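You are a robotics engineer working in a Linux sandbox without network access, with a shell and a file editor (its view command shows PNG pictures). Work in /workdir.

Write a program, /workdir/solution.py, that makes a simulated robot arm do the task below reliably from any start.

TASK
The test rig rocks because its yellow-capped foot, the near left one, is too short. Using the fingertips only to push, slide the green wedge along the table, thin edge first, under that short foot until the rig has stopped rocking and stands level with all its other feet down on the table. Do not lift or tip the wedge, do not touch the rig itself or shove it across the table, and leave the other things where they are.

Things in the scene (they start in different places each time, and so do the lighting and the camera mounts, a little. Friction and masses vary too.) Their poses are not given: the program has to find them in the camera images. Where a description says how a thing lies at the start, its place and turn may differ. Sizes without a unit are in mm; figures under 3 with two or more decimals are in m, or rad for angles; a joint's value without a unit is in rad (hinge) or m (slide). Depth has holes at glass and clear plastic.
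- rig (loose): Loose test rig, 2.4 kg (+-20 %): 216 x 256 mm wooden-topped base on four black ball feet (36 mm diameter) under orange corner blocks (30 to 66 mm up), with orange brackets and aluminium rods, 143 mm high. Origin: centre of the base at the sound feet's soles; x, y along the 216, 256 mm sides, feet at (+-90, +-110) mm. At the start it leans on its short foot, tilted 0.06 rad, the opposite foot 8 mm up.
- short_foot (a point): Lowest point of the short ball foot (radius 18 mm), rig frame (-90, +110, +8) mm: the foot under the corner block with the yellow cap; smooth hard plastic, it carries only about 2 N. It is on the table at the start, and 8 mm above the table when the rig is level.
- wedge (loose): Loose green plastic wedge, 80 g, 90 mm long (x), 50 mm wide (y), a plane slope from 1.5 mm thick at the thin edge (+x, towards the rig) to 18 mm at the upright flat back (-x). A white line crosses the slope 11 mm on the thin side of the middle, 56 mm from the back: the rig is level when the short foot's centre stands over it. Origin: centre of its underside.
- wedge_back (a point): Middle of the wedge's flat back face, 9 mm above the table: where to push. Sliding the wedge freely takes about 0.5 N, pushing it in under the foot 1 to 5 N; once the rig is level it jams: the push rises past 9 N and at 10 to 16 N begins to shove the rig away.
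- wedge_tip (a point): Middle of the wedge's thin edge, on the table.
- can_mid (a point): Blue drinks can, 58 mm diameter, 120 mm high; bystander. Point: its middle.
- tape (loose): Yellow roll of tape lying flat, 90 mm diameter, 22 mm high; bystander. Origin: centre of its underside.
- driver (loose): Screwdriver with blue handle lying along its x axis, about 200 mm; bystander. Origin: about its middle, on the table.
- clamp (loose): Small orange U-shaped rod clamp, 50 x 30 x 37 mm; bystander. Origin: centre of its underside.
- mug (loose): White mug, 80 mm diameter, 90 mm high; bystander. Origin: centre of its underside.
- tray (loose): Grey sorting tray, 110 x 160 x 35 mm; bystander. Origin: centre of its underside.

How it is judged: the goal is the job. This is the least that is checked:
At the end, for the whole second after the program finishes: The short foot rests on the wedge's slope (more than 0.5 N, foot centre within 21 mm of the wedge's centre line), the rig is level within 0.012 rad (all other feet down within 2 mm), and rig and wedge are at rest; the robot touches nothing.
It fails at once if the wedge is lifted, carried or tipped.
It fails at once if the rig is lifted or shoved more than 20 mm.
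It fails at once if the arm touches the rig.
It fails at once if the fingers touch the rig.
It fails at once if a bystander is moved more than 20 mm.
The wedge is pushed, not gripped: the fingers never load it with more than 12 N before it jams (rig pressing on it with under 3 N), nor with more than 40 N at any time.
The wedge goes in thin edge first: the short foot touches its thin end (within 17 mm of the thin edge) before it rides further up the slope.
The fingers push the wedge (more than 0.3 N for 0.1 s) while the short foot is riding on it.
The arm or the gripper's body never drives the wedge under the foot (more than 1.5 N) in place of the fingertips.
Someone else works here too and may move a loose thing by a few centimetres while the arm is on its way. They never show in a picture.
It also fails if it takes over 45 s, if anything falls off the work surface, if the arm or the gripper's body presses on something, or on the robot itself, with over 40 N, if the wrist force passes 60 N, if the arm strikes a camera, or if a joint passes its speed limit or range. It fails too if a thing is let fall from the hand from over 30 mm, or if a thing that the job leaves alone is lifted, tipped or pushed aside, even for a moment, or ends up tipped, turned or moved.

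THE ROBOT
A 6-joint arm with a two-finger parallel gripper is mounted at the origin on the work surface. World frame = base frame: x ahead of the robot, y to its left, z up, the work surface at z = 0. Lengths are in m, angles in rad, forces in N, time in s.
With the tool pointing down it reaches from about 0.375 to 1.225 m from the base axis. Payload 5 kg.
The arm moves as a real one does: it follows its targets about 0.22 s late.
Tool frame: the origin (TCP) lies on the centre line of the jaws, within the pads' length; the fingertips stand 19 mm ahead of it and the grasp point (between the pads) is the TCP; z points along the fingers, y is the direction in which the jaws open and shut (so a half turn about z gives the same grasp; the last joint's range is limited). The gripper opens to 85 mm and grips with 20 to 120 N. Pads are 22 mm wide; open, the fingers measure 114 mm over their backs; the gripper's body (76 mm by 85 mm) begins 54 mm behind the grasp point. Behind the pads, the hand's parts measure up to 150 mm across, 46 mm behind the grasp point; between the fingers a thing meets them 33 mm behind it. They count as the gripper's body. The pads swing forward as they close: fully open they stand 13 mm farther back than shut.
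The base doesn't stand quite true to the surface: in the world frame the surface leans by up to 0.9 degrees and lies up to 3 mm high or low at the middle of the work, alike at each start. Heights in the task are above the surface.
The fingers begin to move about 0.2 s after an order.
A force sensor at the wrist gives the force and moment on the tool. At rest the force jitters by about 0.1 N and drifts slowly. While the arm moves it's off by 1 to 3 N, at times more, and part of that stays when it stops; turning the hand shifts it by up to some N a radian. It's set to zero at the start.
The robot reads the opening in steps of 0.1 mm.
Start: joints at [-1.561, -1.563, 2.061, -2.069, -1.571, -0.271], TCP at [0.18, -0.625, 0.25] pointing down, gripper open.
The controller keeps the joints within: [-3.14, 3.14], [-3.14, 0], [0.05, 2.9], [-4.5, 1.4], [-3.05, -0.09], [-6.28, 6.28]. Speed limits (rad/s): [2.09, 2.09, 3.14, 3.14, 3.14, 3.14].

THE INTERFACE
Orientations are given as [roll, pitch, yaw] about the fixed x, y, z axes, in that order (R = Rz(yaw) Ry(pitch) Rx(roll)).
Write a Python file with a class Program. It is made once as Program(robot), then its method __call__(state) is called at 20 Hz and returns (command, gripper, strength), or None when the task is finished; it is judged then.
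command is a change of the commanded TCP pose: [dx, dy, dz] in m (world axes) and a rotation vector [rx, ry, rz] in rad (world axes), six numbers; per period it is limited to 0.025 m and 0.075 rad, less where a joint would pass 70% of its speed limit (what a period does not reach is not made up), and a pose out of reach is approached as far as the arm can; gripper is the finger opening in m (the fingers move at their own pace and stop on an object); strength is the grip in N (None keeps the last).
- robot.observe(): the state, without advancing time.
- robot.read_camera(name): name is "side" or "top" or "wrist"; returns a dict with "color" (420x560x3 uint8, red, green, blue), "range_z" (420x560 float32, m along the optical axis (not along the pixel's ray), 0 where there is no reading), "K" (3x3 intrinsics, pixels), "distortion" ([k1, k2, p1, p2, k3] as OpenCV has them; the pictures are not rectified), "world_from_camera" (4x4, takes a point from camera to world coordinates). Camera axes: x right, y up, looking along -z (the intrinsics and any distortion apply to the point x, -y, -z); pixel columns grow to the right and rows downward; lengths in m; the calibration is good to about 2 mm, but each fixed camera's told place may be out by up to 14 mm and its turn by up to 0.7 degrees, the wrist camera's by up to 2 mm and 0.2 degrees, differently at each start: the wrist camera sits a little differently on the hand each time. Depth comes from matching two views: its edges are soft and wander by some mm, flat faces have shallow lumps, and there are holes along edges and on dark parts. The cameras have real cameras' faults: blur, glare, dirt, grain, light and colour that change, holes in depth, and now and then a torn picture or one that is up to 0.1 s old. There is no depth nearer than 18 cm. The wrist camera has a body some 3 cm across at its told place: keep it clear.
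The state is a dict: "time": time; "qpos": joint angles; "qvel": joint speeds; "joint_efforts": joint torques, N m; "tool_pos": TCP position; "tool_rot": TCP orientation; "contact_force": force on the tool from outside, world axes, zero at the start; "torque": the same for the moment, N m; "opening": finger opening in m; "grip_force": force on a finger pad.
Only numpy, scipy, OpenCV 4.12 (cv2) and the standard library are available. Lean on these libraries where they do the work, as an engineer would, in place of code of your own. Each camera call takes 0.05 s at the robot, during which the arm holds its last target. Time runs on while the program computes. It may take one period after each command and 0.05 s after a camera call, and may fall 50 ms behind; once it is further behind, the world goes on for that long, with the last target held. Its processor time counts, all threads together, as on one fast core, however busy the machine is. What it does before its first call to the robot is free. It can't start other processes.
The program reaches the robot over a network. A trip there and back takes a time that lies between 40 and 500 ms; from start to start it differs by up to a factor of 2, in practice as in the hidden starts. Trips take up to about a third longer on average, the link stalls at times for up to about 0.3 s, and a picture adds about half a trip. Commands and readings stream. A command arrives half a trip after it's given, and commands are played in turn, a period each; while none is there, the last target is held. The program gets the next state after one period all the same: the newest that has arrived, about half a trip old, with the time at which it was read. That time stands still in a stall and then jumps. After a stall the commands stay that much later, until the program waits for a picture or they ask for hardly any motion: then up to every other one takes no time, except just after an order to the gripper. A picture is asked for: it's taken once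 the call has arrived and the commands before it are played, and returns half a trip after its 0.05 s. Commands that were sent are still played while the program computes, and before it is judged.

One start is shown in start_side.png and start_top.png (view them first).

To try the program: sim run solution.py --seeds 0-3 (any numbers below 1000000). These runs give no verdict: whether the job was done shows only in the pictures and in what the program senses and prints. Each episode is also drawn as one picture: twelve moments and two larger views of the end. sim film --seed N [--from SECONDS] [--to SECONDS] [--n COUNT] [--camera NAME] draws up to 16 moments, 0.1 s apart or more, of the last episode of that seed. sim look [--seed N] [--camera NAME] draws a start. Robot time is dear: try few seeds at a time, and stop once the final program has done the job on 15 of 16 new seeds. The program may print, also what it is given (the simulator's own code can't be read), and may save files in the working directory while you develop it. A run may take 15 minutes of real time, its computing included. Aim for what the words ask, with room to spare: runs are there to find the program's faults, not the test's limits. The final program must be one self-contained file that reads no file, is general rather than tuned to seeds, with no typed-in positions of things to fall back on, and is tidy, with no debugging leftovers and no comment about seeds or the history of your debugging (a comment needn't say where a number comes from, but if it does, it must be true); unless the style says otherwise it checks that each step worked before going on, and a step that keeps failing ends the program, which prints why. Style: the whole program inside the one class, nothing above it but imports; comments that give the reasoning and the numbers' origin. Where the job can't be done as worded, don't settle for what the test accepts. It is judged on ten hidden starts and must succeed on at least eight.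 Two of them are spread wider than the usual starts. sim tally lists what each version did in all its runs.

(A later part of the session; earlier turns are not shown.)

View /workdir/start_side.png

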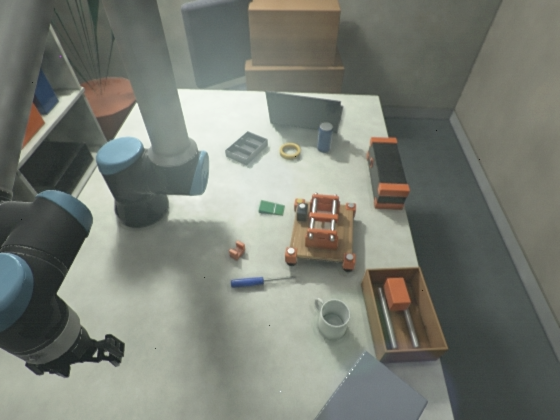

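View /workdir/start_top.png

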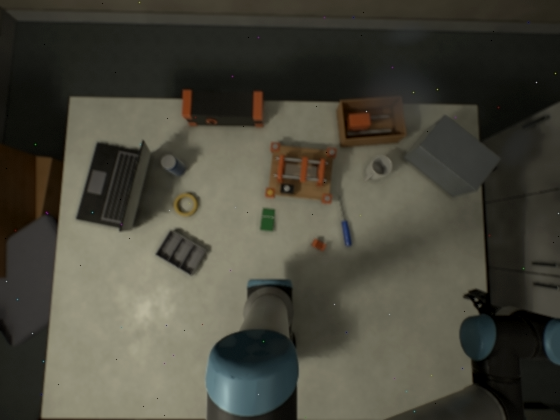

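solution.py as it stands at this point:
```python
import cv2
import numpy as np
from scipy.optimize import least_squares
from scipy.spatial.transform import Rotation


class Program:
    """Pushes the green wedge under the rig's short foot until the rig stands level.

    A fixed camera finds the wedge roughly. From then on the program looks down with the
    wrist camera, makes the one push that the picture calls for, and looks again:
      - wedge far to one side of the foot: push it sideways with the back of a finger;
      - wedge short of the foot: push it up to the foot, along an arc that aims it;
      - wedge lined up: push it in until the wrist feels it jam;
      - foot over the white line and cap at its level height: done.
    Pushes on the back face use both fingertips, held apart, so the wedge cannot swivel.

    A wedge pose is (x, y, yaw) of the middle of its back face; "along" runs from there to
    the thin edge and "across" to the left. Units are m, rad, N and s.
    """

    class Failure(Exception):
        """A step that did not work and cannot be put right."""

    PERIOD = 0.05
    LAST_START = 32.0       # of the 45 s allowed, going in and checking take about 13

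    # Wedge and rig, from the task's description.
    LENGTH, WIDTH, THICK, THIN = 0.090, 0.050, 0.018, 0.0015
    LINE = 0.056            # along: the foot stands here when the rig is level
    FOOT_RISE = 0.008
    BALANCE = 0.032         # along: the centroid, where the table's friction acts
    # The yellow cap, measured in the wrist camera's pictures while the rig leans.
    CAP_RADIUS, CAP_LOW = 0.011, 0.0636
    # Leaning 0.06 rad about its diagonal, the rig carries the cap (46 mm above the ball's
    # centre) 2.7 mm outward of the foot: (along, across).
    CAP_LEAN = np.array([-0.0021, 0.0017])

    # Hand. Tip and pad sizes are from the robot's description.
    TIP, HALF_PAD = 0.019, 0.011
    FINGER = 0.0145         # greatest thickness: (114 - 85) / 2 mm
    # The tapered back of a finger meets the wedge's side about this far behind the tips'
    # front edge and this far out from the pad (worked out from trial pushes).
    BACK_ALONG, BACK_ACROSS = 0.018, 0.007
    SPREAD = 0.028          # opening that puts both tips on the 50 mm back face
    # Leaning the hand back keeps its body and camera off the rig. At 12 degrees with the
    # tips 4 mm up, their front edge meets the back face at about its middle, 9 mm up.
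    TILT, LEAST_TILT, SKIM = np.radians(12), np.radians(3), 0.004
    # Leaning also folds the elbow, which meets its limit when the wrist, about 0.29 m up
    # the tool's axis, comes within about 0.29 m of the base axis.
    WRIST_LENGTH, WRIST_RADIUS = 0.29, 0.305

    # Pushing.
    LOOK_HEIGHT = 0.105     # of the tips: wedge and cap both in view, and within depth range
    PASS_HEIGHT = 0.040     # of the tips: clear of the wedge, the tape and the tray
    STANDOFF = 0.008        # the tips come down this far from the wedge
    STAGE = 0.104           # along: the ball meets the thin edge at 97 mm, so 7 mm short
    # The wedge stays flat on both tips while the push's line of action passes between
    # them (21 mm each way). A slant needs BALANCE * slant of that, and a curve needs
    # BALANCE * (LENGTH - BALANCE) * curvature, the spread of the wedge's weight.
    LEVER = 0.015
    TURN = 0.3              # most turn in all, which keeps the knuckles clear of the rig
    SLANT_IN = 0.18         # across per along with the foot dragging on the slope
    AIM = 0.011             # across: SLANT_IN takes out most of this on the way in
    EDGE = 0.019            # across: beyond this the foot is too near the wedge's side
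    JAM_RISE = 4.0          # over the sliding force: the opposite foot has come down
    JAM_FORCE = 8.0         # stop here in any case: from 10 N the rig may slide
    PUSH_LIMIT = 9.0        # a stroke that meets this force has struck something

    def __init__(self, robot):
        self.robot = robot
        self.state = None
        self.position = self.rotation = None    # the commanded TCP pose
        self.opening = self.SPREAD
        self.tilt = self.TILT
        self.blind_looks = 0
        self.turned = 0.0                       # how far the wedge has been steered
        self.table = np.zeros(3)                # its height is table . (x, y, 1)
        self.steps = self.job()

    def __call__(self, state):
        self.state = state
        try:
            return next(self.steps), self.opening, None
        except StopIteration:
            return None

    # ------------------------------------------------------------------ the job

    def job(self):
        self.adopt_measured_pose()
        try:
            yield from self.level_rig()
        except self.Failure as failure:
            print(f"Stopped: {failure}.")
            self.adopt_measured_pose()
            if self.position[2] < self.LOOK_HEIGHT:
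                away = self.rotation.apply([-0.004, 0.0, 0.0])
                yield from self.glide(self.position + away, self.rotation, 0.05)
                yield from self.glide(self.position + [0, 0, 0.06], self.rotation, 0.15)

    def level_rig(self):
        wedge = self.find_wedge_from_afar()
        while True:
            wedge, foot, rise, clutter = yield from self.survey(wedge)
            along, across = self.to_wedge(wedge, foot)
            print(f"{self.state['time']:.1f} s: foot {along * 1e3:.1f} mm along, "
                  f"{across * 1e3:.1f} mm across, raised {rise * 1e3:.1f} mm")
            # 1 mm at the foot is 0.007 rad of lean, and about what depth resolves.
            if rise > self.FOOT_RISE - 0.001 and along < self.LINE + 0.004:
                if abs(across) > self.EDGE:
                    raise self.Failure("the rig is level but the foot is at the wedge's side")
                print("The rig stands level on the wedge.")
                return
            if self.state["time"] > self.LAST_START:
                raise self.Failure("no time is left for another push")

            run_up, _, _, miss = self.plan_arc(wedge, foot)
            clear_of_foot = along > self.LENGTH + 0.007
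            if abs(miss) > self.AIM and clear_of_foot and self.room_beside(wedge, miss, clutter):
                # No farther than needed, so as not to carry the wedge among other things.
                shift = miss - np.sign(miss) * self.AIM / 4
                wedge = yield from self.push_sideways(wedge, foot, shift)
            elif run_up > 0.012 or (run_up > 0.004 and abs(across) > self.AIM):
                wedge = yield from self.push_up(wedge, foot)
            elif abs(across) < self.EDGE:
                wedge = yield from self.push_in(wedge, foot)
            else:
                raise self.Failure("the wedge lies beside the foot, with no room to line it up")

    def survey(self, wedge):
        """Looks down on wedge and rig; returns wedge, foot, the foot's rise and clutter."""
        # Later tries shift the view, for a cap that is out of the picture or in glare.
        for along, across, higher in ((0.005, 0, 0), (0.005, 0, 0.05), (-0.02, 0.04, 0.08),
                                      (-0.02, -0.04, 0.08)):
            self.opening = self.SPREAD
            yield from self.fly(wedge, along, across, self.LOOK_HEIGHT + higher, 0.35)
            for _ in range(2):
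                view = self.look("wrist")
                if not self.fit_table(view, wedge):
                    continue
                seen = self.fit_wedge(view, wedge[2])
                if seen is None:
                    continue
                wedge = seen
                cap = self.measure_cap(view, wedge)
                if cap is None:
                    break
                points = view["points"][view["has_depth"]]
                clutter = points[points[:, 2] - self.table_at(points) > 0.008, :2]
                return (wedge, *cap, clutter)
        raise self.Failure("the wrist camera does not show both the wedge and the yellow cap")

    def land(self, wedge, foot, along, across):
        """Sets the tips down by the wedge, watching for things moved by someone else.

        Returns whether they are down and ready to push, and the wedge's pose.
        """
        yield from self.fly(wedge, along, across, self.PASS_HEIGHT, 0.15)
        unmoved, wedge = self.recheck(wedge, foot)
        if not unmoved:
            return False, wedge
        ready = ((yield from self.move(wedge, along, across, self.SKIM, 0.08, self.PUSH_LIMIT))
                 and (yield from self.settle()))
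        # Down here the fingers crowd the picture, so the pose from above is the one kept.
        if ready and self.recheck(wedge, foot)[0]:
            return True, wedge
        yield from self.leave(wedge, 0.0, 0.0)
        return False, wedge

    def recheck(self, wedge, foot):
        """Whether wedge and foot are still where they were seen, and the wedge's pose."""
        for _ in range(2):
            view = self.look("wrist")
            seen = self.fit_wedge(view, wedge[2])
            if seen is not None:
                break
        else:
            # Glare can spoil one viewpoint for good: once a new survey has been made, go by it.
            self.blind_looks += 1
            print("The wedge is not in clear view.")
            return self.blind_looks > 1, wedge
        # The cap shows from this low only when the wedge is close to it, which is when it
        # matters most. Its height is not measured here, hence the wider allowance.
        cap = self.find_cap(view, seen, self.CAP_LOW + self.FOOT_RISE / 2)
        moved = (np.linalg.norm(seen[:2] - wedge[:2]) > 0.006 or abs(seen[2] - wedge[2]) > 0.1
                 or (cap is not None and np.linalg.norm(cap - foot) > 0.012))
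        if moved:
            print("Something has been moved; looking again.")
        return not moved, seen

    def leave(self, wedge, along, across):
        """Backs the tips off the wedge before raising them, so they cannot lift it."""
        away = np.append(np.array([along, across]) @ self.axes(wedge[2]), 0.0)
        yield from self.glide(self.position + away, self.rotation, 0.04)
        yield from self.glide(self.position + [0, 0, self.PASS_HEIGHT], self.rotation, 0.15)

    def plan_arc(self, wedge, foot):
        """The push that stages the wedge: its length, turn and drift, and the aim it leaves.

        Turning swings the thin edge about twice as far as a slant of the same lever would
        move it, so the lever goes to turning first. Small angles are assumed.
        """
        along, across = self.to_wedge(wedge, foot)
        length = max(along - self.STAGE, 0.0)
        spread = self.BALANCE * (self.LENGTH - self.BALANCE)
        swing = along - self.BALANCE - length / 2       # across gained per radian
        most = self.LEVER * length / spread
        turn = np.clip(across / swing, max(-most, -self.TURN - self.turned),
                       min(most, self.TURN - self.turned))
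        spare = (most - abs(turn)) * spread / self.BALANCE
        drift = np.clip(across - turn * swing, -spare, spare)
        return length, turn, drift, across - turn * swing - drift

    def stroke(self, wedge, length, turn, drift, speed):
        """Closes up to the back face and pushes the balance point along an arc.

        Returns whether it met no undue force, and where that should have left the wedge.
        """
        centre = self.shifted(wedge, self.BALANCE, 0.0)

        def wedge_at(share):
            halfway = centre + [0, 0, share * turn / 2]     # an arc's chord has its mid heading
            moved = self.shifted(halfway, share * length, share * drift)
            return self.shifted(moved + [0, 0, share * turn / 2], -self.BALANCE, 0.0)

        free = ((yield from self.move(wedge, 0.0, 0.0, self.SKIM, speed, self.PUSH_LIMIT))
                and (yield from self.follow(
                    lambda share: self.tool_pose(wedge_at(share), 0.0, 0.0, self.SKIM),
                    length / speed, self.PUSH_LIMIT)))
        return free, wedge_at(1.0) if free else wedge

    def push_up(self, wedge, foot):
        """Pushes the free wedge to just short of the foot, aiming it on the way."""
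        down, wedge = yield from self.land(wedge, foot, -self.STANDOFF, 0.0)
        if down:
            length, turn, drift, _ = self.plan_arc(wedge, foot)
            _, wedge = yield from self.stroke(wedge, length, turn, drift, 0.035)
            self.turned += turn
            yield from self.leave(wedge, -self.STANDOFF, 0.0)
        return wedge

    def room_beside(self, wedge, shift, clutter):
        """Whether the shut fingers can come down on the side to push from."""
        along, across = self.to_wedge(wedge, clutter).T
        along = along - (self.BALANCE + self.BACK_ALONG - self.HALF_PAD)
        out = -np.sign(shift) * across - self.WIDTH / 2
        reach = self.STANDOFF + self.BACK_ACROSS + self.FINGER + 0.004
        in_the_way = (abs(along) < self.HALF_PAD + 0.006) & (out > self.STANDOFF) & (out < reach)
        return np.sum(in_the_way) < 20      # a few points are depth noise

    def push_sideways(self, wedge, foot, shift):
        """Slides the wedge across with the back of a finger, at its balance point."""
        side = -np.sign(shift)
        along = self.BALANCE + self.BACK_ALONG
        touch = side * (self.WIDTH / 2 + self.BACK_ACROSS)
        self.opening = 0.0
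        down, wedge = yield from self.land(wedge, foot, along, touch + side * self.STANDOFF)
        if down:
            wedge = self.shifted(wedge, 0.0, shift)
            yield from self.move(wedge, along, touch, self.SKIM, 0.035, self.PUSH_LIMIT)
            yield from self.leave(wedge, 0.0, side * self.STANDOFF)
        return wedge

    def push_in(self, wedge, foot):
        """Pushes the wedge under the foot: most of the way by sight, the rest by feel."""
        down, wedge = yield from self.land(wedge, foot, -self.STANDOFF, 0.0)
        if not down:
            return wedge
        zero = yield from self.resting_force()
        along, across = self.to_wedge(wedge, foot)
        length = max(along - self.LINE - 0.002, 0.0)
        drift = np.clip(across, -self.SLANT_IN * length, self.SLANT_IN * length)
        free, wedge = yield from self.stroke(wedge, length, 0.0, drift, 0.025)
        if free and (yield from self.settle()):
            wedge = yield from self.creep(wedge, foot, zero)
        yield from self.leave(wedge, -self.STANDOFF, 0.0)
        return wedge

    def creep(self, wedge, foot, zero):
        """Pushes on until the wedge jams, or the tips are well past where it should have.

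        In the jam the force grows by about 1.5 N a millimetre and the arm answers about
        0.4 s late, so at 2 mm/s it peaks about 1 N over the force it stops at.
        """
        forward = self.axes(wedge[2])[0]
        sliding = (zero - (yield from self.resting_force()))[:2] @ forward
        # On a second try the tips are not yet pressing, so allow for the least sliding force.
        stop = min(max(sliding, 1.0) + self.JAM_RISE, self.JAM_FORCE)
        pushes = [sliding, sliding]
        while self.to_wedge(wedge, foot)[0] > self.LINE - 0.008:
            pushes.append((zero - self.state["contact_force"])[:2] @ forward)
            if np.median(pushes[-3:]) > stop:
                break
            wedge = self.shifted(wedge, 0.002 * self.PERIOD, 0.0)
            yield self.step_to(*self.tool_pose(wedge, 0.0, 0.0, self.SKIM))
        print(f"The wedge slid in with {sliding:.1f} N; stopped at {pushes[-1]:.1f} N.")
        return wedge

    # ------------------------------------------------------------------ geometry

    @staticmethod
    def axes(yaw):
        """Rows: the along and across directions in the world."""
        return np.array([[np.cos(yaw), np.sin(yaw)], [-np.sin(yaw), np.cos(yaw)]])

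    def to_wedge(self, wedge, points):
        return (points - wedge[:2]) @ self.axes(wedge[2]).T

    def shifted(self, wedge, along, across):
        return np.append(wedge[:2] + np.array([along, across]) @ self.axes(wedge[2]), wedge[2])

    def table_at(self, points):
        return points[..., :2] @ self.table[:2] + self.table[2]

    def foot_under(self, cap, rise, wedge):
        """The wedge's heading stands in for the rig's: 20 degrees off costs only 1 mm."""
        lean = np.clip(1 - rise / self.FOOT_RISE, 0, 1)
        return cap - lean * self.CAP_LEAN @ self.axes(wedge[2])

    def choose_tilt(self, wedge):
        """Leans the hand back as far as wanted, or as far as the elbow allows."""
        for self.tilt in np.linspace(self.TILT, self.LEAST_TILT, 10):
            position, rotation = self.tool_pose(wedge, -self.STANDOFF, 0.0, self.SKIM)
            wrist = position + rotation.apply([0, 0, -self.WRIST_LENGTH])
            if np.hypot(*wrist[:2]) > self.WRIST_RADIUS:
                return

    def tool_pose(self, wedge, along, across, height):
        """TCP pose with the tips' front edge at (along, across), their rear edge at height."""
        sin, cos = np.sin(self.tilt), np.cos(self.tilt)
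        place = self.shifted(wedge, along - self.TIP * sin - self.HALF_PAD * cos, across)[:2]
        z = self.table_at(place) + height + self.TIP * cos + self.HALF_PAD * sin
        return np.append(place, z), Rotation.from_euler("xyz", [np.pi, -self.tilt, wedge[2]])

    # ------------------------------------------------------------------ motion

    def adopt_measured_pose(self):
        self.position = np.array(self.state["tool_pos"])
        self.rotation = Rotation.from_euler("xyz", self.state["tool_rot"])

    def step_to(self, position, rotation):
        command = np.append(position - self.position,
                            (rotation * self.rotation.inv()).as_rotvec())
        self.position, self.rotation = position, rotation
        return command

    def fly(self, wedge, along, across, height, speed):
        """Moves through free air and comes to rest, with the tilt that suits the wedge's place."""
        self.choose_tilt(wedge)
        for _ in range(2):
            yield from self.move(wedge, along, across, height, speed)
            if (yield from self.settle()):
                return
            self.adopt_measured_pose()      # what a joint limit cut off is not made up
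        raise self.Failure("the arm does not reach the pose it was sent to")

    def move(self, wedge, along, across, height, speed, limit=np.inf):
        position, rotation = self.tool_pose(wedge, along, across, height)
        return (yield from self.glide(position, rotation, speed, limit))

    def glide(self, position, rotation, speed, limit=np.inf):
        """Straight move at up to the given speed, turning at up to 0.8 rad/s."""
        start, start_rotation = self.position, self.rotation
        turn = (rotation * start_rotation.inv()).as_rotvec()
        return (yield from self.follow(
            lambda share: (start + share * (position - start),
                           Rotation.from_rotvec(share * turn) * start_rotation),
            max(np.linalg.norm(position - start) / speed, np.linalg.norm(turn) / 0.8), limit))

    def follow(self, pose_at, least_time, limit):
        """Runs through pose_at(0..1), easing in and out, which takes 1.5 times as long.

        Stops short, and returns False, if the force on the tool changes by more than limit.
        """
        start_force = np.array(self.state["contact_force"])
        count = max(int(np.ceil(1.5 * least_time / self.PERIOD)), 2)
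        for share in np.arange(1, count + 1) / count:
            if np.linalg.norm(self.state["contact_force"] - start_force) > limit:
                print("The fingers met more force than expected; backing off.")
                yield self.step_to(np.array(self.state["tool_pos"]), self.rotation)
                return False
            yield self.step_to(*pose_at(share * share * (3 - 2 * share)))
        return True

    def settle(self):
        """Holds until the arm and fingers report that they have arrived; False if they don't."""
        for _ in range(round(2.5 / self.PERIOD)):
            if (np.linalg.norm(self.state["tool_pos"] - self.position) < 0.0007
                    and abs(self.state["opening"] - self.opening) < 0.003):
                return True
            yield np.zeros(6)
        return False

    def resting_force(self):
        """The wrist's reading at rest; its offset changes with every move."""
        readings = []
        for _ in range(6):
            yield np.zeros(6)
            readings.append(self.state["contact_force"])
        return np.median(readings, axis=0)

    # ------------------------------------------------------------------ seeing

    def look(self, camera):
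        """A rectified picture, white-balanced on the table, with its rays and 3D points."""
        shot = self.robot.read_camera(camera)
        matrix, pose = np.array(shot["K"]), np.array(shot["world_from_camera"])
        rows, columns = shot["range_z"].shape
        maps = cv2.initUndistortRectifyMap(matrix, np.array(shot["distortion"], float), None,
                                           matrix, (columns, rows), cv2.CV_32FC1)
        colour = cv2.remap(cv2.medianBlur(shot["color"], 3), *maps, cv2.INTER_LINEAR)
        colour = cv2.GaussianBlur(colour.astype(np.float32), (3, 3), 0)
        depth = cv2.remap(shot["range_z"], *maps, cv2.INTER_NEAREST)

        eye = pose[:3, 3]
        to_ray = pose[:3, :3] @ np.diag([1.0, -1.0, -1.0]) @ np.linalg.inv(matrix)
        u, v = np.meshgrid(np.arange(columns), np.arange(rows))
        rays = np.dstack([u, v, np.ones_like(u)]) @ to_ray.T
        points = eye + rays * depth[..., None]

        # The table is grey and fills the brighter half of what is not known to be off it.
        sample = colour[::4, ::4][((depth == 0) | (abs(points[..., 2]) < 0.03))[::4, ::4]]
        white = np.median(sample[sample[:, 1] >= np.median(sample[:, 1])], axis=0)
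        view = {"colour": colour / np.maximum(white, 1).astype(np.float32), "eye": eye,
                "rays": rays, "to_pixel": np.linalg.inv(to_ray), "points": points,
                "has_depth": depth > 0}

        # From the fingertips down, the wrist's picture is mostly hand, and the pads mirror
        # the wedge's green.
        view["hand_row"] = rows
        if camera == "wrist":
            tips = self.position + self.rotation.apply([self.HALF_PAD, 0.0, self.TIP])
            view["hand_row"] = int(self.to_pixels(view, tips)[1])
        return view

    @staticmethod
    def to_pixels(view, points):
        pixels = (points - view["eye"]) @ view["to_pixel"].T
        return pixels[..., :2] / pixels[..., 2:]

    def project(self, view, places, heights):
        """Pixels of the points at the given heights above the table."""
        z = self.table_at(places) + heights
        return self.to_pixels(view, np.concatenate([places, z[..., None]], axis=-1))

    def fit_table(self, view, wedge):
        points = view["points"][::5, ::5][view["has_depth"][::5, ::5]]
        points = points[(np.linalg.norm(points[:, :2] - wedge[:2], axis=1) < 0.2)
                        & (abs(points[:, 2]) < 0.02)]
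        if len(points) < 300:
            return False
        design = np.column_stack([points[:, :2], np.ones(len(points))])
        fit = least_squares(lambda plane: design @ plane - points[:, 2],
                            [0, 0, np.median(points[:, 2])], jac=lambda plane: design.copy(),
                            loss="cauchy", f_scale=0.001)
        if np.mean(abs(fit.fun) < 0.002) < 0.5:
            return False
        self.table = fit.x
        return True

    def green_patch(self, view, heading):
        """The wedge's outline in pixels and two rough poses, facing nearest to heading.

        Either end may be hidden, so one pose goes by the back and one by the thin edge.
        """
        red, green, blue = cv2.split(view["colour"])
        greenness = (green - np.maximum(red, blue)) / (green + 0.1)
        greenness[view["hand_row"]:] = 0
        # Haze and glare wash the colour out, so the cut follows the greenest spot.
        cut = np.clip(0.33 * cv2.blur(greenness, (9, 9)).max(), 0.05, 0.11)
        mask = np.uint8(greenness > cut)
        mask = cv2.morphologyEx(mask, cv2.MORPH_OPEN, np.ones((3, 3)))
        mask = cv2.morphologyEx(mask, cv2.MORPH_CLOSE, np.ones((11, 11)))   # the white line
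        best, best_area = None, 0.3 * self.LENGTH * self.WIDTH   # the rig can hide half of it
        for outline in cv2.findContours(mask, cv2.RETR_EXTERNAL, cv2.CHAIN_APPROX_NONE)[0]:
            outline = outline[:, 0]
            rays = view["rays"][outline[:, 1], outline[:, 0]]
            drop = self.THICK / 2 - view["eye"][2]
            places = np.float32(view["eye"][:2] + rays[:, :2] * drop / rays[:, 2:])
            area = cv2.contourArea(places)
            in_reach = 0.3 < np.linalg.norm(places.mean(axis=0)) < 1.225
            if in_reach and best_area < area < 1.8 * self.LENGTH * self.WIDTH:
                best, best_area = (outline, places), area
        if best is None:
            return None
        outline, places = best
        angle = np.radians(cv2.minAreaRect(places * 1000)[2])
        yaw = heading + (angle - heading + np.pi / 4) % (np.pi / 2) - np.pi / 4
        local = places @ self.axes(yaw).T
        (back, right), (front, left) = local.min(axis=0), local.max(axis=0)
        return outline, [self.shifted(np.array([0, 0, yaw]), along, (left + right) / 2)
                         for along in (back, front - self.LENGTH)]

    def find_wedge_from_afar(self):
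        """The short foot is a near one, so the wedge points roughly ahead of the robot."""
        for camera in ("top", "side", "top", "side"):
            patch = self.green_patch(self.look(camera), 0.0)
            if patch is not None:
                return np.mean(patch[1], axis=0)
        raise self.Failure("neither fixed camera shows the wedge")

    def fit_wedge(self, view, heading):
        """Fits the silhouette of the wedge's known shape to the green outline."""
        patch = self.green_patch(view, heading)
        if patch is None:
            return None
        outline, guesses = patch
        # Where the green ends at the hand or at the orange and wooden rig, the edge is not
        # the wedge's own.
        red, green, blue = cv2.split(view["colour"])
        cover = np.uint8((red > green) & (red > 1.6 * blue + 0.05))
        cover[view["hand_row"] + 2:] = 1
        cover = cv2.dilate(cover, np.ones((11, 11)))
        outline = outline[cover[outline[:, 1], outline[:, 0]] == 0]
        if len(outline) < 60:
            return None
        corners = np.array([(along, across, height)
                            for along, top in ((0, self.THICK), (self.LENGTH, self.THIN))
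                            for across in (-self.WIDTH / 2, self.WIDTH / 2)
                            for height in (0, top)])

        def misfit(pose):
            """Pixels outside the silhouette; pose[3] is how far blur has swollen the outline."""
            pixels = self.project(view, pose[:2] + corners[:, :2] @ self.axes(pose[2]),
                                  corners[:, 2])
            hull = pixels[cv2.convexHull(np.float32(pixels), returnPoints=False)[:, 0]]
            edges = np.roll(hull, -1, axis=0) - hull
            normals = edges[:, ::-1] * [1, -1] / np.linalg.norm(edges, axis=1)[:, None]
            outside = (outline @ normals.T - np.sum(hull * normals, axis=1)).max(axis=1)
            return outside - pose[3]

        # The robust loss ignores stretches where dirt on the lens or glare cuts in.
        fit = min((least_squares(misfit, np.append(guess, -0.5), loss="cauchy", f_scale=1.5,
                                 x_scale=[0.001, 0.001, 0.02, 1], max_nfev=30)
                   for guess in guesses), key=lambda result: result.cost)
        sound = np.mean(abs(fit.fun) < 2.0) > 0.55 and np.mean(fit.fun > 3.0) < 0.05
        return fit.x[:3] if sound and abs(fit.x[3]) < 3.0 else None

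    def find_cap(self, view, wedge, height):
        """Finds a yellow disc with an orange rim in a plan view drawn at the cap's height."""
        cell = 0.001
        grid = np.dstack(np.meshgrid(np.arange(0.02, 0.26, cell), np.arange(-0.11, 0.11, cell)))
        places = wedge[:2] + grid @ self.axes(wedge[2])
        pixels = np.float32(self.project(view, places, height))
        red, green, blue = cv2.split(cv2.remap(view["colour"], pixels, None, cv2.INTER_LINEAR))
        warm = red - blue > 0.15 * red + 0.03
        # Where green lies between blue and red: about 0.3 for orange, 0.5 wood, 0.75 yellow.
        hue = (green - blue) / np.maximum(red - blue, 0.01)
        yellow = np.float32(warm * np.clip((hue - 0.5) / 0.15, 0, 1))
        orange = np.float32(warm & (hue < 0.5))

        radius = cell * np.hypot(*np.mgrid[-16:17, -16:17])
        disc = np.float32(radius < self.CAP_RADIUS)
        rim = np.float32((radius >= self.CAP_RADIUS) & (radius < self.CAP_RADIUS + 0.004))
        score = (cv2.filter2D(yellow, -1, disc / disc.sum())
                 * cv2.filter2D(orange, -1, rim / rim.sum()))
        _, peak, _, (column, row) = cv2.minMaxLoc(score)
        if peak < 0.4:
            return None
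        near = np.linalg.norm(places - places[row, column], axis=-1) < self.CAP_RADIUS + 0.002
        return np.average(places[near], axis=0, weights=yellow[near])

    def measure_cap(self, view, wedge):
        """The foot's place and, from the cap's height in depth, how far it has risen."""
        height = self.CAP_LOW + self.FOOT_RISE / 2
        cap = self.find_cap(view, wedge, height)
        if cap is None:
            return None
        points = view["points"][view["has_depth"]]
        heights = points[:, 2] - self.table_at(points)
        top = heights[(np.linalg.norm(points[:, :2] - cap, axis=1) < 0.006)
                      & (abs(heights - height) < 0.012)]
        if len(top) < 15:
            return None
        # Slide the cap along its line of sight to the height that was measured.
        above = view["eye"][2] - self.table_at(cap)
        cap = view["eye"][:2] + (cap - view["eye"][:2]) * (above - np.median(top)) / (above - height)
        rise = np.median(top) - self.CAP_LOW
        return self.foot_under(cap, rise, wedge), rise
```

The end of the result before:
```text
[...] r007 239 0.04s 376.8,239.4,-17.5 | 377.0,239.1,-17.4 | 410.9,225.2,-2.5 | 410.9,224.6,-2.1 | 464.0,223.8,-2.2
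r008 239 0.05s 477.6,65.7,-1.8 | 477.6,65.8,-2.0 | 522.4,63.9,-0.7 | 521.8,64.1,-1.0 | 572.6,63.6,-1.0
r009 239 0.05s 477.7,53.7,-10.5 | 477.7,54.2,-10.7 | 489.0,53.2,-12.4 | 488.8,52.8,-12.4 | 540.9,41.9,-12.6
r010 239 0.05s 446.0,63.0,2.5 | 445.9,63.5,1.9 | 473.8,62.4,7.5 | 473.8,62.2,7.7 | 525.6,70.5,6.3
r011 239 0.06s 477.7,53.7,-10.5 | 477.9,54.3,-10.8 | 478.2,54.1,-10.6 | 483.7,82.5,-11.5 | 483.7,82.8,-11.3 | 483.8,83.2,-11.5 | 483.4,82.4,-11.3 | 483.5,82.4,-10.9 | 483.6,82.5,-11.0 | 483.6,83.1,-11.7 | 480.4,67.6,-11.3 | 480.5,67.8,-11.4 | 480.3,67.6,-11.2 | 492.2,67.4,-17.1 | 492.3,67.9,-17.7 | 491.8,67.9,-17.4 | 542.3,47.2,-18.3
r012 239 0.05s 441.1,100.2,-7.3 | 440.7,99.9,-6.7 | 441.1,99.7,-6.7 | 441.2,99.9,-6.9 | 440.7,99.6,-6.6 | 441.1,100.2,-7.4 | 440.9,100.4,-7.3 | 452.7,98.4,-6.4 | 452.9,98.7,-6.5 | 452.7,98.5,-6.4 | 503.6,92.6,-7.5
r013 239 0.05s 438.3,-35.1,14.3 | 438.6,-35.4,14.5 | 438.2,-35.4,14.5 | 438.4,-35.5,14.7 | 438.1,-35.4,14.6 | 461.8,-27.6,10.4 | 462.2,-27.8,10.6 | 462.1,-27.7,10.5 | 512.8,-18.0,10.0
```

```bash
cd /workdir; python3 - <<'E'
s=open('solution.py').read()
i=s.index('            print(f"Stopped: {failure}.")');j=s.index("    def level_rig")
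s=s[:i]+'            print(f"Stopped: {failure}.")       # always with the hand raised clear\n\n'+s[j:]
open('solution.py','w').write(s)
E
cat solution.py; awk 'length>100' solution.py
```

```text
import cv2
import numpy as np
from scipy.optimize import least_squares
from scipy.spatial.transform import Rotation


class Program:
    """Pushes the green wedge under the rig's short foot until the rig stands level.

    A fixed camera finds the wedge roughly. From then on the program looks down with the
    wrist camera, makes the one push that the picture calls for, and looks again:
      - wedge far to one side of the foot: push it sideways with the back of a finger;
      - wedge short of the foot: push it up to the foot, along an arc that aims it;
      - wedge lined up: push it in until the wrist feels it jam;
      - foot over the white line and cap at its level height: done.
    Pushes on the back face use both fingertips, held apart, so the wedge cannot swivel.

    A wedge pose is (x, y, yaw) of the middle of its back face; "along" runs from there to
    the thin edge and "across" to the left. Units are m, rad, N and s.
    """

    class Failure(Exception):
        """A step that did not work and cannot be put right."""

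    PERIOD = 0.05
    LAST_START = 32.0       # of the 45 s allowed, going in and checking take about 13

    # Wedge and rig, from the task's description.
    LENGTH, WIDTH, THICK, THIN = 0.090, 0.050, 0.018, 0.0015
    LINE = 0.056            # along: the foot stands here when the rig is level
    FOOT_RISE = 0.008
    BALANCE = 0.032         # along: the centroid, where the table's friction acts
    # The yellow cap, measured in the wrist camera's pictures while the rig leans.
    CAP_RADIUS, CAP_LOW = 0.011, 0.0636
    # Leaning 0.06 rad about its diagonal, the rig carries the cap (46 mm above the ball's
    # centre) 2.7 mm outward of the foot: (along, across).
    CAP_LEAN = np.array([-0.0021, 0.0017])

    # Hand. Tip and pad sizes are from the robot's description.
    TIP, HALF_PAD = 0.019, 0.011
    FINGER = 0.0145         # greatest thickness: (114 - 85) / 2 mm
    # The tapered back of a finger meets the wedge's side about this far behind the tips'
    # front edge and this far out from the pad (worked out from trial pushes).
    BACK_ALONG, BACK_ACROSS = 0.018, 0.007
    SPREAD = 0.028          # opening that puts both tips on the 50 mm back face
    # Leaning the hand back keeps its body and camera off the rig. At 12 degrees with the
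    # tips 4 mm up, their front edge meets the back face at about its middle, 9 mm up.
    TILT, LEAST_TILT, SKIM = np.radians(12), np.radians(3), 0.004
    # Leaning also folds the elbow, which meets its limit when the wrist, about 0.29 m up
    # the tool's axis, comes within about 0.29 m of the base axis.
    WRIST_LENGTH, WRIST_RADIUS = 0.29, 0.305

    # Pushing.
    LOOK_HEIGHT = 0.105     # of the tips: wedge and cap both in view, and within depth range
    PASS_HEIGHT = 0.040     # of the tips: clear of the wedge, the tape and the tray
    STANDOFF = 0.008        # the tips come down this far from the wedge
    STAGE = 0.104           # along: the ball meets the thin edge at 97 mm, so 7 mm short
    # The wedge stays flat on both tips while the push's line of action passes between
    # them (21 mm each way). A slant needs BALANCE * slant of that, and a curve needs
    # BALANCE * (LENGTH - BALANCE) * curvature, the spread of the wedge's weight.
    LEVER = 0.015
    TURN = 0.3              # most turn in all, which keeps the knuckles clear of the rig
    SLANT_IN = 0.18         # across per along with the foot dragging on the slope
    AIM = 0.011             # across: SLANT_IN takes out most of this on the way in
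    EDGE = 0.019            # across: beyond this the foot is too near the wedge's side
    JAM_RISE = 4.0          # over the sliding force: the opposite foot has come down
    JAM_FORCE = 8.0         # stop here in any case: from 10 N the rig may slide
    PUSH_LIMIT = 9.0        # a stroke that meets this force has struck something

    def __init__(self, robot):
        self.robot = robot
        self.state = None
        self.position = self.rotation = None    # the commanded TCP pose
        self.opening = self.SPREAD
        self.tilt = self.TILT
        self.blind_looks = 0
        self.turned = 0.0                       # how far the wedge has been steered
        self.table = np.zeros(3)                # its height is table . (x, y, 1)
        self.steps = self.job()

    def __call__(self, state):
        self.state = state
        try:
            return next(self.steps), self.opening, None
        except StopIteration:
            return None

    # ------------------------------------------------------------------ the job

    def job(self):
        self.adopt_measured_pose()
        try:
            yield from self.level_rig()
        except self.Failure as failure:
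            print(f"Stopped: {failure}.")       # always with the hand raised clear

    def level_rig(self):
        wedge = self.find_wedge_from_afar()
        while True:
            wedge, foot, rise, clutter = yield from self.survey(wedge)
            along, across = self.to_wedge(wedge, foot)
            print(f"{self.state['time']:.1f} s: foot {along * 1e3:.1f} mm along, "
                  f"{across * 1e3:.1f} mm across, raised {rise * 1e3:.1f} mm")
            # 1 mm at the foot is 0.007 rad of lean, and about what depth resolves.
            if rise > self.FOOT_RISE - 0.001 and along < self.LINE + 0.004:
                if abs(across) > self.EDGE:
                    raise self.Failure("the rig is level but the foot is at the wedge's side")
                print("The rig stands level on the wedge.")
                return
            if self.state["time"] > self.LAST_START:
                raise self.Failure("no time is left for another push")

            run_up, _, _, miss = self.plan_arc(wedge, foot)
            clear_of_foot = along > self.LENGTH + 0.007
            if abs(miss) > self.AIM and clear_of_foot and self.room_beside(wedge, miss, clutter):
                # No farther than needed, so as not to carry the wedge among other things.
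                shift = miss - np.sign(miss) * self.AIM / 4
                wedge = yield from self.push_sideways(wedge, foot, shift)
            elif run_up > 0.012 or (run_up > 0.004 and abs(across) > self.AIM):
                wedge = yield from self.push_up(wedge, foot)
            elif abs(across) < self.EDGE:
                wedge = yield from self.push_in(wedge, foot)
            else:
                raise self.Failure("the wedge lies beside the foot, with no room to line it up")

    def survey(self, wedge):
        """Looks down on wedge and rig; returns wedge, foot, the foot's rise and clutter."""
        # Later tries shift the view, for a cap that is out of the picture or in glare.
        for along, across, higher in ((0.005, 0, 0), (0.005, 0, 0.05), (-0.02, 0.04, 0.08),
                                      (-0.02, -0.04, 0.08)):
            self.opening = self.SPREAD
            yield from self.fly(wedge, along, across, self.LOOK_HEIGHT + higher, 0.35)
            for _ in range(2):
                view = self.look("wrist")
                if not self.fit_table(view, wedge):
                    continue
                seen = self.fit_wedge(view, wedge[2])
                if seen is None:
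                    continue
                wedge = seen
                cap = self.measure_cap(view, wedge)
                if cap is None:
                    break
                points = view["points"][view["has_depth"]]
                clutter = points[points[:, 2] - self.table_at(points) > 0.008, :2]
                return (wedge, *cap, clutter)
        raise self.Failure("the wrist camera does not show both the wedge and the yellow cap")

    def land(self, wedge, foot, along, across):
        """Sets the tips down by the wedge, watching for things moved by someone else.

        Returns whether they are down and ready to push, and the wedge's pose.
        """
        yield from self.fly(wedge, along, across, self.PASS_HEIGHT, 0.15)
        unmoved, wedge = self.recheck(wedge, foot)
        if not unmoved:
            return False, wedge
        ready = ((yield from self.move(wedge, along, across, self.SKIM, 0.08, self.PUSH_LIMIT))
                 and (yield from self.settle()))
        # Down here the fingers crowd the picture, so the pose from above is the one kept.
        if ready and self.recheck(wedge, foot)[0]:
            return True, wedge
        yield from self.leave(wedge, 0.0, 0.0)
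        return False, wedge

    def recheck(self, wedge, foot):
        """Whether wedge and foot are still where they were seen, and the wedge's pose."""
        for _ in range(2):
            view = self.look("wrist")
            seen = self.fit_wedge(view, wedge[2])
            if seen is not None:
                break
        else:
            # Glare can spoil one viewpoint for good: once a new survey has been made, go by it.
            self.blind_looks += 1
            print("The wedge is not in clear view.")
            return self.blind_looks > 1, wedge
        # The cap shows from this low only when the wedge is close to it, which is when it
        # matters most. Its height is not measured here, hence the wider allowance.
        cap = self.find_cap(view, seen, self.CAP_LOW + self.FOOT_RISE / 2)
        moved = (np.linalg.norm(seen[:2] - wedge[:2]) > 0.006 or abs(seen[2] - wedge[2]) > 0.1
                 or (cap is not None and np.linalg.norm(cap - foot) > 0.012))
        if moved:
            print("Something has been moved; looking again.")
        return not moved, seen

    def leave(self, wedge, along, across):
        """Backs the tips off the wedge before raising them, so they cannot lift it."""
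        away = np.append(np.array([along, across]) @ self.axes(wedge[2]), 0.0)
        yield from self.glide(self.position + away, self.rotation, 0.04)
        yield from self.glide(self.position + [0, 0, self.PASS_HEIGHT], self.rotation, 0.15)

    def plan_arc(self, wedge, foot):
        """The push that stages the wedge: its length, turn and drift, and the aim it leaves.

        Turning swings the thin edge about twice as far as a slant of the same lever would
        move it, so the lever goes to turning first. Small angles are assumed.
        """
        along, across = self.to_wedge(wedge, foot)
        length = max(along - self.STAGE, 0.0)
        spread = self.BALANCE * (self.LENGTH - self.BALANCE)
        swing = along - self.BALANCE - length / 2       # across gained per radian
        most = self.LEVER * length / spread
        turn = np.clip(across / swing, max(-most, -self.TURN - self.turned),
                       min(most, self.TURN - self.turned))
        spare = (most - abs(turn)) * spread / self.BALANCE
        drift = np.clip(across - turn * swing, -spare, spare)
        return length, turn, drift, across - turn * swing - drift

    def stroke(self, wedge, length, turn, drift, speed):
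        """Closes up to the back face and pushes the balance point along an arc.

        Returns whether it met no undue force, and where that should have left the wedge.
        """
        centre = self.shifted(wedge, self.BALANCE, 0.0)

        def wedge_at(share):
            halfway = centre + [0, 0, share * turn / 2]     # an arc's chord has its mid heading
            moved = self.shifted(halfway, share * length, share * drift)
            return self.shifted(moved + [0, 0, share * turn / 2], -self.BALANCE, 0.0)

        free = ((yield from self.move(wedge, 0.0, 0.0, self.SKIM, speed, self.PUSH_LIMIT))
                and (yield from self.follow(
                    lambda share: self.tool_pose(wedge_at(share), 0.0, 0.0, self.SKIM),
                    length / speed, self.PUSH_LIMIT)))
        return free, wedge_at(1.0) if free else wedge

    def push_up(self, wedge, foot):
        """Pushes the free wedge to just short of the foot, aiming it on the way."""
        down, wedge = yield from self.land(wedge, foot, -self.STANDOFF, 0.0)
        if down:
            length, turn, drift, _ = self.plan_arc(wedge, foot)
            _, wedge = yield from self.stroke(wedge, length, turn, drift, 0.035)
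            self.turned += turn
            yield from self.leave(wedge, -self.STANDOFF, 0.0)
        return wedge

    def room_beside(self, wedge, shift, clutter):
        """Whether the shut fingers can come down on the side to push from."""
        along, across = self.to_wedge(wedge, clutter).T
        along = along - (self.BALANCE + self.BACK_ALONG - self.HALF_PAD)
        out = -np.sign(shift) * across - self.WIDTH / 2
        reach = self.STANDOFF + self.BACK_ACROSS + self.FINGER + 0.004
        in_the_way = (abs(along) < self.HALF_PAD + 0.006) & (out > self.STANDOFF) & (out < reach)
        return np.sum(in_the_way) < 20      # a few points are depth noise

    def push_sideways(self, wedge, foot, shift):
        """Slides the wedge across with the back of a finger, at its balance point."""
        side = -np.sign(shift)
        along = self.BALANCE + self.BACK_ALONG
        touch = side * (self.WIDTH / 2 + self.BACK_ACROSS)
        self.opening = 0.0
        down, wedge = yield from self.land(wedge, foot, along, touch + side * self.STANDOFF)
        if down:
            wedge = self.shifted(wedge, 0.0, shift)
            yield from self.move(wedge, along, touch, self.SKIM, 0.035, self.PUSH_LIMIT)
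            yield from self.leave(wedge, 0.0, side * self.STANDOFF)
        return wedge

    def push_in(self, wedge, foot):
        """Pushes the wedge under the foot: most of the way by sight, the rest by feel."""
        down, wedge = yield from self.land(wedge, foot, -self.STANDOFF, 0.0)
        if not down:
            return wedge
        zero = yield from self.resting_force()
        along, across = self.to_wedge(wedge, foot)
        length = max(along - self.LINE - 0.002, 0.0)
        drift = np.clip(across, -self.SLANT_IN * length, self.SLANT_IN * length)
        free, wedge = yield from self.stroke(wedge, length, 0.0, drift, 0.025)
        if free and (yield from self.settle()):
            wedge = yield from self.creep(wedge, foot, zero)
        yield from self.leave(wedge, -self.STANDOFF, 0.0)
        return wedge

    def creep(self, wedge, foot, zero):
        """Pushes on until the wedge jams, or the tips are well past where it should have.

        In the jam the force grows by about 1.5 N a millimetre and the arm answers about
        0.4 s late, so at 2 mm/s it peaks about 1 N over the force it stops at.
        """
        forward = self.axes(wedge[2])[0]
        sliding = (zero - (yield from self.resting_force()))[:2] @ forward
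        # On a second try the tips are not yet pressing, so allow for the least sliding force.
        stop = min(max(sliding, 1.0) + self.JAM_RISE, self.JAM_FORCE)
        pushes = [sliding, sliding]
        while self.to_wedge(wedge, foot)[0] > self.LINE - 0.008:
            pushes.append((zero - self.state["contact_force"])[:2] @ forward)
< truncated lines 288-291 >
... self.SKIM))
        print(f"The wedge slid in with {sliding:.1f} N; stopped at {pushes[-1]:.1f} N.")
        return wedge

    # ------------------------------------------------------------------ geometry

    @staticmethod
    def axes(yaw):
        """Rows: the along and across directions in the world."""
        return np.array([[np.cos(yaw), np.sin(yaw)], [-np.sin(yaw), np.cos(yaw)]])

    def to_wedge(self, wedge, points):
        return (points - wedge[:2]) @ self.axes(wedge[2]).T

    def shifted(self, wedge, along, across):
        return np.append(wedge[:2] + np.array([along, across]) @ self.axes(wedge[2]), wedge[2])

    def table_at(self, points):
        return points[..., :2] @ self.table[:2] + self.table[2]

    def foot_under(self, cap, rise, wedge):
        """The wedge's heading stands in for the rig's: 20 degrees off costs only 1 mm."""
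        lean = np.clip(1 - rise / self.FOOT_RISE, 0, 1)
        return cap - lean * self.CAP_LEAN @ self.axes(wedge[2])

    def choose_tilt(self, wedge):
        """Leans the hand back as far as wanted, or as far as the elbow allows."""
        for self.tilt in np.linspace(self.TILT, self.LEAST_TILT, 10):
            position, rotation = self.tool_pose(wedge, -self.STANDOFF, 0.0, self.SKIM)
            wrist = position + rotation.apply([0, 0, -self.WRIST_LENGTH])
            if np.hypot(*wrist[:2]) > self.WRIST_RADIUS:
                return

    def tool_pose(self, wedge, along, across, height):
        """TCP pose with the tips' front edge at (along, across), their rear edge at height."""
        sin, cos = np.sin(self.tilt), np.cos(self.tilt)
        place = self.shifted(wedge, along - self.TIP * sin - self.HALF_PAD * cos, across)[:2]
        z = self.table_at(place) + height + self.TIP * cos + self.HALF_PAD * sin
        return np.append(place, z), Rotation.from_euler("xyz", [np.pi, -self.tilt, wedge[2]])

    # ------------------------------------------------------------------ motion

    def adopt_measured_pose(self):
        self.position = np.array(self.state["tool_pos"])
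        self.rotation = Rotation.from_euler("xyz", self.state["tool_rot"])

    def step_to(self, position, rotation):
        command = np.append(position - self.position,
                            (rotation * self.rotation.inv()).as_rotvec())
        self.position, self.rotation = position, rotation
        return command

    def fly(self, wedge, along, across, height, speed):
        """Moves through free air and comes to rest, with the tilt that suits the wedge's place."""
        self.choose_tilt(wedge)
        for _ in range(2):
            yield from self.move(wedge, along, across, height, speed)
            if (yield from self.settle()):
                return
            self.adopt_measured_pose()      # what a joint limit cut off is not made up
        raise self.Failure("the arm does not reach the pose it was sent to")

    def move(self, wedge, along, across, height, speed, limit=np.inf):
        position, rotation = self.tool_pose(wedge, along, across, height)
        return (yield from self.glide(position, rotation, speed, limit))

    def glide(self, position, rotation, speed, limit=np.inf):
        """Straight move at up to the given speed, turning at up to 0.8 rad/s."""
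        start, start_rotation = self.position, self.rotation
        turn = (rotation * start_rotation.inv()).as_rotvec()
        return (yield from self.follow(
            lambda share: (start + share * (position - start),
                           Rotation.from_rotvec(share * turn) * start_rotation),
            max(np.linalg.norm(position - start) / speed, np.linalg.norm(turn) / 0.8), limit))

    def follow(self, pose_at, least_time, limit):
        """Runs through pose_at(0..1), easing in and out, which takes 1.5 times as long.

        Stops short, and returns False, if the force on the tool changes by more than limit.
        """
        start_force = np.array(self.state["contact_force"])
        count = max(int(np.ceil(1.5 * least_time / self.PERIOD)), 2)
        for share in np.arange(1, count + 1) / count:
            if np.linalg.norm(self.state["contact_force"] - start_force) > limit:
                print("The fingers met more force than expected; backing off.")
                yield self.step_to(np.array(self.state["tool_pos"]), self.rotation)
                return False
            yield self.step_to(*pose_at(share * share * (3 - 2 * share)))
        return True

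    def settle(self):
        """Holds until the arm and fingers report that they have arrived; False if they don't."""
        for _ in range(round(2.5 / self.PERIOD)):
            if (np.linalg.norm(self.state["tool_pos"] - self.position) < 0.0007
                    and abs(self.state["opening"] - self.opening) < 0.003):
                return True
            yield np.zeros(6)
        return False

    def resting_force(self):
        """The wrist's reading at rest; its offset changes with every move."""
        readings = []
        for _ in range(6):
            yield np.zeros(6)
            readings.append(self.state["contact_force"])
        return np.median(readings, axis=0)

    # ------------------------------------------------------------------ seeing

    def look(self, camera):
        """A rectified picture, white-balanced on the table, with its rays and 3D points."""
        shot = self.robot.read_camera(camera)
        matrix, pose = np.array(shot["K"]), np.array(shot["world_from_camera"])
        rows, columns = shot["range_z"].shape
        maps = cv2.initUndistortRectifyMap(matrix, np.array(shot["distortion"], float), None,
                                           matrix, (columns, rows), cv2.CV_32FC1)
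        colour = cv2.remap(cv2.medianBlur(shot["color"], 3), *maps, cv2.INTER_LINEAR)
        colour = cv2.GaussianBlur(colour.astype(np.float32), (3, 3), 0)
        depth = cv2.remap(shot["range_z"], *maps, cv2.INTER_NEAREST)

        eye = pose[:3, 3]
        to_ray = pose[:3, :3] @ np.diag([1.0, -1.0, -1.0]) @ np.linalg.inv(matrix)
        u, v = np.meshgrid(np.arange(columns), np.arange(rows))
        rays = np.dstack([u, v, np.ones_like(u)]) @ to_ray.T
        points = eye + rays * depth[..., None]

        # The table is grey and fills the brighter half of what is not known to be off it.
        sample = colour[::4, ::4][((depth == 0) | (abs(points[..., 2]) < 0.03))[::4, ::4]]
        white = np.median(sample[sample[:, 1] >= np.median(sample[:, 1])], axis=0)
        view = {"colour": colour / np.maximum(white, 1).astype(np.float32), "eye": eye,
                "rays": rays, "to_pixel": np.linalg.inv(to_ray), "points": points,
                "has_depth": depth > 0}

        # From the fingertips down, the wrist's picture is mostly hand, and the pads mirror
        # the wedge's green.
        view["hand_row"] = rows
        if camera == "wrist":
            tips = self.position + self.rotation.apply([self.HALF_PAD, 0.0, self.TIP])
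            view["hand_row"] = int(self.to_pixels(view, tips)[1])
        return view

    @staticmethod
    def to_pixels(view, points):
        pixels = (points - view["eye"]) @ view["to_pixel"].T
        return pixels[..., :2] / pixels[..., 2:]

    def project(self, view, places, heights):
        """Pixels of the points at the given heights above the table."""
        z = self.table_at(places) + heights
        return self.to_pixels(view, np.concatenate([places, z[..., None]], axis=-1))

    def fit_table(self, view, wedge):
        points = view["points"][::5, ::5][view["has_depth"][::5, ::5]]
        points = points[(np.linalg.norm(points[:, :2] - wedge[:2], axis=1) < 0.2)
                        & (abs(points[:, 2]) < 0.02)]
        if len(points) < 300:
            return False
        design = np.column_stack([points[:, :2], np.ones(len(points))])
        fit = least_squares(lambda plane: design @ plane - points[:, 2],
                            [0, 0, np.median(points[:, 2])], jac=lambda plane: design.copy(),
                            loss="cauchy", f_scale=0.001)
        if np.mean(abs(fit.fun) < 0.002) < 0.5:
            return False
        self.table = fit.x
        return True

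    def green_patch(self, view, heading):
        """The wedge's outline in pixels and two rough poses, facing nearest to heading.

        Either end may be hidden, so one pose goes by the back and one by the thin edge.
        """
        red, green, blue = cv2.split(view["colour"])
        greenness = (green - np.maximum(red, blue)) / (green + 0.1)
        greenness[view["hand_row"]:] = 0
        # Haze and glare wash the colour out, so the cut follows the greenest spot.
        cut = np.clip(0.33 * cv2.blur(greenness, (9, 9)).max(), 0.05, 0.11)
        mask = np.uint8(greenness > cut)
        mask = cv2.morphologyEx(mask, cv2.MORPH_OPEN, np.ones((3, 3)))
        mask = cv2.morphologyEx(mask, cv2.MORPH_CLOSE, np.ones((11, 11)))   # the white line
        best, best_area = None, 0.3 * self.LENGTH * self.WIDTH   # the rig can hide half of it
        for outline in cv2.findContours(mask, cv2.RETR_EXTERNAL, cv2.CHAIN_APPROX_NONE)[0]:
            outline = outline[:, 0]
            rays = view["rays"][outline[:, 1], outline[:, 0]]
            drop = self.THICK / 2 - view["eye"][2]
            places = np.float32(view["eye"][:2] + rays[:, :2] * drop / rays[:, 2:])
            area = cv2.contourArea(places)
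            in_reach = 0.3 < np.linalg.norm(places.mean(axis=0)) < 1.225
            if in_reach and best_area < area < 1.8 * self.LENGTH * self.WIDTH:
                best, best_area = (outline, places), area
        if best is None:
            return None
        outline, places = best
        angle = np.radians(cv2.minAreaRect(places * 1000)[2])
        yaw = heading + (angle - heading + np.pi / 4) % (np.pi / 2) - np.pi / 4
        local = places @ self.axes(yaw).T
        (back, right), (front, left) = local.min(axis=0), local.max(axis=0)
        return outline, [self.shifted(np.array([0, 0, yaw]), along, (left + right) / 2)
                         for along in (back, front - self.LENGTH)]

    def find_wedge_from_afar(self):
        """The short foot is a near one, so the wedge points roughly ahead of the robot."""
        for camera in ("top", "side", "top", "side"):
            patch = self.green_patch(self.look(camera), 0.0)
            if patch is not None:
                return np.mean(patch[1], axis=0)
        raise self.Failure("neither fixed camera shows the wedge")

    def fit_wedge(self, view, heading):
        """Fits the silhouette of the wedge's known shape to the green outline."""
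        patch = self.green_patch(view, heading)
        if patch is None:
            return None
        outline, guesses = patch
        # Where the green ends at the hand or at the orange and wooden rig, the edge is not
        # the wedge's own.
        red, green, blue = cv2.split(view["colour"])
        cover = np.uint8((red > green) & (red > 1.6 * blue + 0.05))
        cover[view["hand_row"] + 2:] = 1
        cover = cv2.dilate(cover, np.ones((11, 11)))
        outline = outline[cover[outline[:, 1], outline[:, 0]] == 0]
        if len(outline) < 60:
            return None
        corners = np.array([(along, across, height)
                            for along, top in ((0, self.THICK), (self.LENGTH, self.THIN))
                            for across in (-self.WIDTH / 2, self.WIDTH / 2)
                            for height in (0, top)])

        def misfit(pose):
            """Pixels outside the silhouette; pose[3] is how far blur has swollen the outline."""
            pixels = self.project(view, pose[:2] + corners[:, :2] @ self.axes(pose[2]),
                                  corners[:, 2])
            hull = pixels[cv2.convexHull(np.float32(pixels), returnPoints=False)[:, 0]]
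            edges = np.roll(hull, -1, axis=0) - hull
            normals = edges[:, ::-1] * [1, -1] / np.linalg.norm(edges, axis=1)[:, None]
            outside = (outline @ normals.T - np.sum(hull * normals, axis=1)).max(axis=1)
            return outside - pose[3]

        # The robust loss ignores stretches where dirt on the lens or glare cuts in.
        fit = min((least_squares(misfit, np.append(guess, -0.5), loss="cauchy", f_scale=1.5,
                                 x_scale=[0.001, 0.001, 0.02, 1], max_nfev=30)
                   for guess in guesses), key=lambda result: result.cost)
        sound = np.mean(abs(fit.fun) < 2.0) > 0.55 and np.mean(fit.fun > 3.0) < 0.05
        return fit.x[:3] if sound and abs(fit.x[3]) < 3.0 else None

    def find_cap(self, view, wedge, height):
        """Finds a yellow disc with an orange rim in a plan view drawn at the cap's height."""
        cell = 0.001
        grid = np.dstack(np.meshgrid(np.arange(0.02, 0.26, cell), np.arange(-0.11, 0.11, cell)))
        places = wedge[:2] + grid @ self.axes(wedge[2])
        pixels = np.float32(self.project(view, places, height))
        red, green, blue = cv2.split(cv2.remap(view["colour"], pixels, None, cv2.INTER_LINEAR))
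        warm = red - blue > 0.15 * red + 0.03
        # Where green lies between blue and red: about 0.3 for orange, 0.5 wood, 0.75 yellow.
        hue = (green - blue) / np.maximum(red - blue, 0.01)
        yellow = np.float32(warm * np.clip((hue - 0.5) / 0.15, 0, 1))
        orange = np.float32(warm & (hue < 0.5))

        radius = cell * np.hypot(*np.mgrid[-16:17, -16:17])
        disc = np.float32(radius < self.CAP_RADIUS)
        rim = np.float32((radius >= self.CAP_RADIUS) & (radius < self.CAP_RADIUS + 0.004))
        score = (cv2.filter2D(yellow, -1, disc / disc.sum())
                 * cv2.filter2D(orange, -1, rim / rim.sum()))
        _, peak, _, (column, row) = cv2.minMaxLoc(score)
        if peak < 0.4:
            return None
        near = np.linalg.norm(places - places[row, column], axis=-1) < self.CAP_RADIUS + 0.002
        return np.average(places[near], axis=0, weights=yellow[near])

    def measure_cap(self, view, wedge):
        """The foot's place and, from the cap's height in depth, how far it has risen."""
        height = self.CAP_LOW + self.FOOT_RISE / 2
        cap = self.find_cap(view, wedge, height)
        if cap is None:
            return None
        points = view["points"][view["has_depth"]]
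        heights = points[:, 2] - self.table_at(points)
        top = heights[(np.linalg.norm(points[:, :2] - cap, axis=1) < 0.006)
                      & (abs(heights - height) < 0.012)]
        if len(top) < 15:
            return None
        # Slide the cap along its line of sight to the height that was measured.
        above = view["eye"][2] - self.table_at(cap)
        cap = view["eye"][:2] + (cap - view["eye"][:2]) * (above - np.median(top)) / (above - height)
        rise = np.median(top) - self.CAP_LOW
        return self.foot_under(cap, rise, wedge), rise
        cap = view["eye"][:2] + (cap - view["eye"][:2]) * (above - np.median(top)) / (above - height)
```

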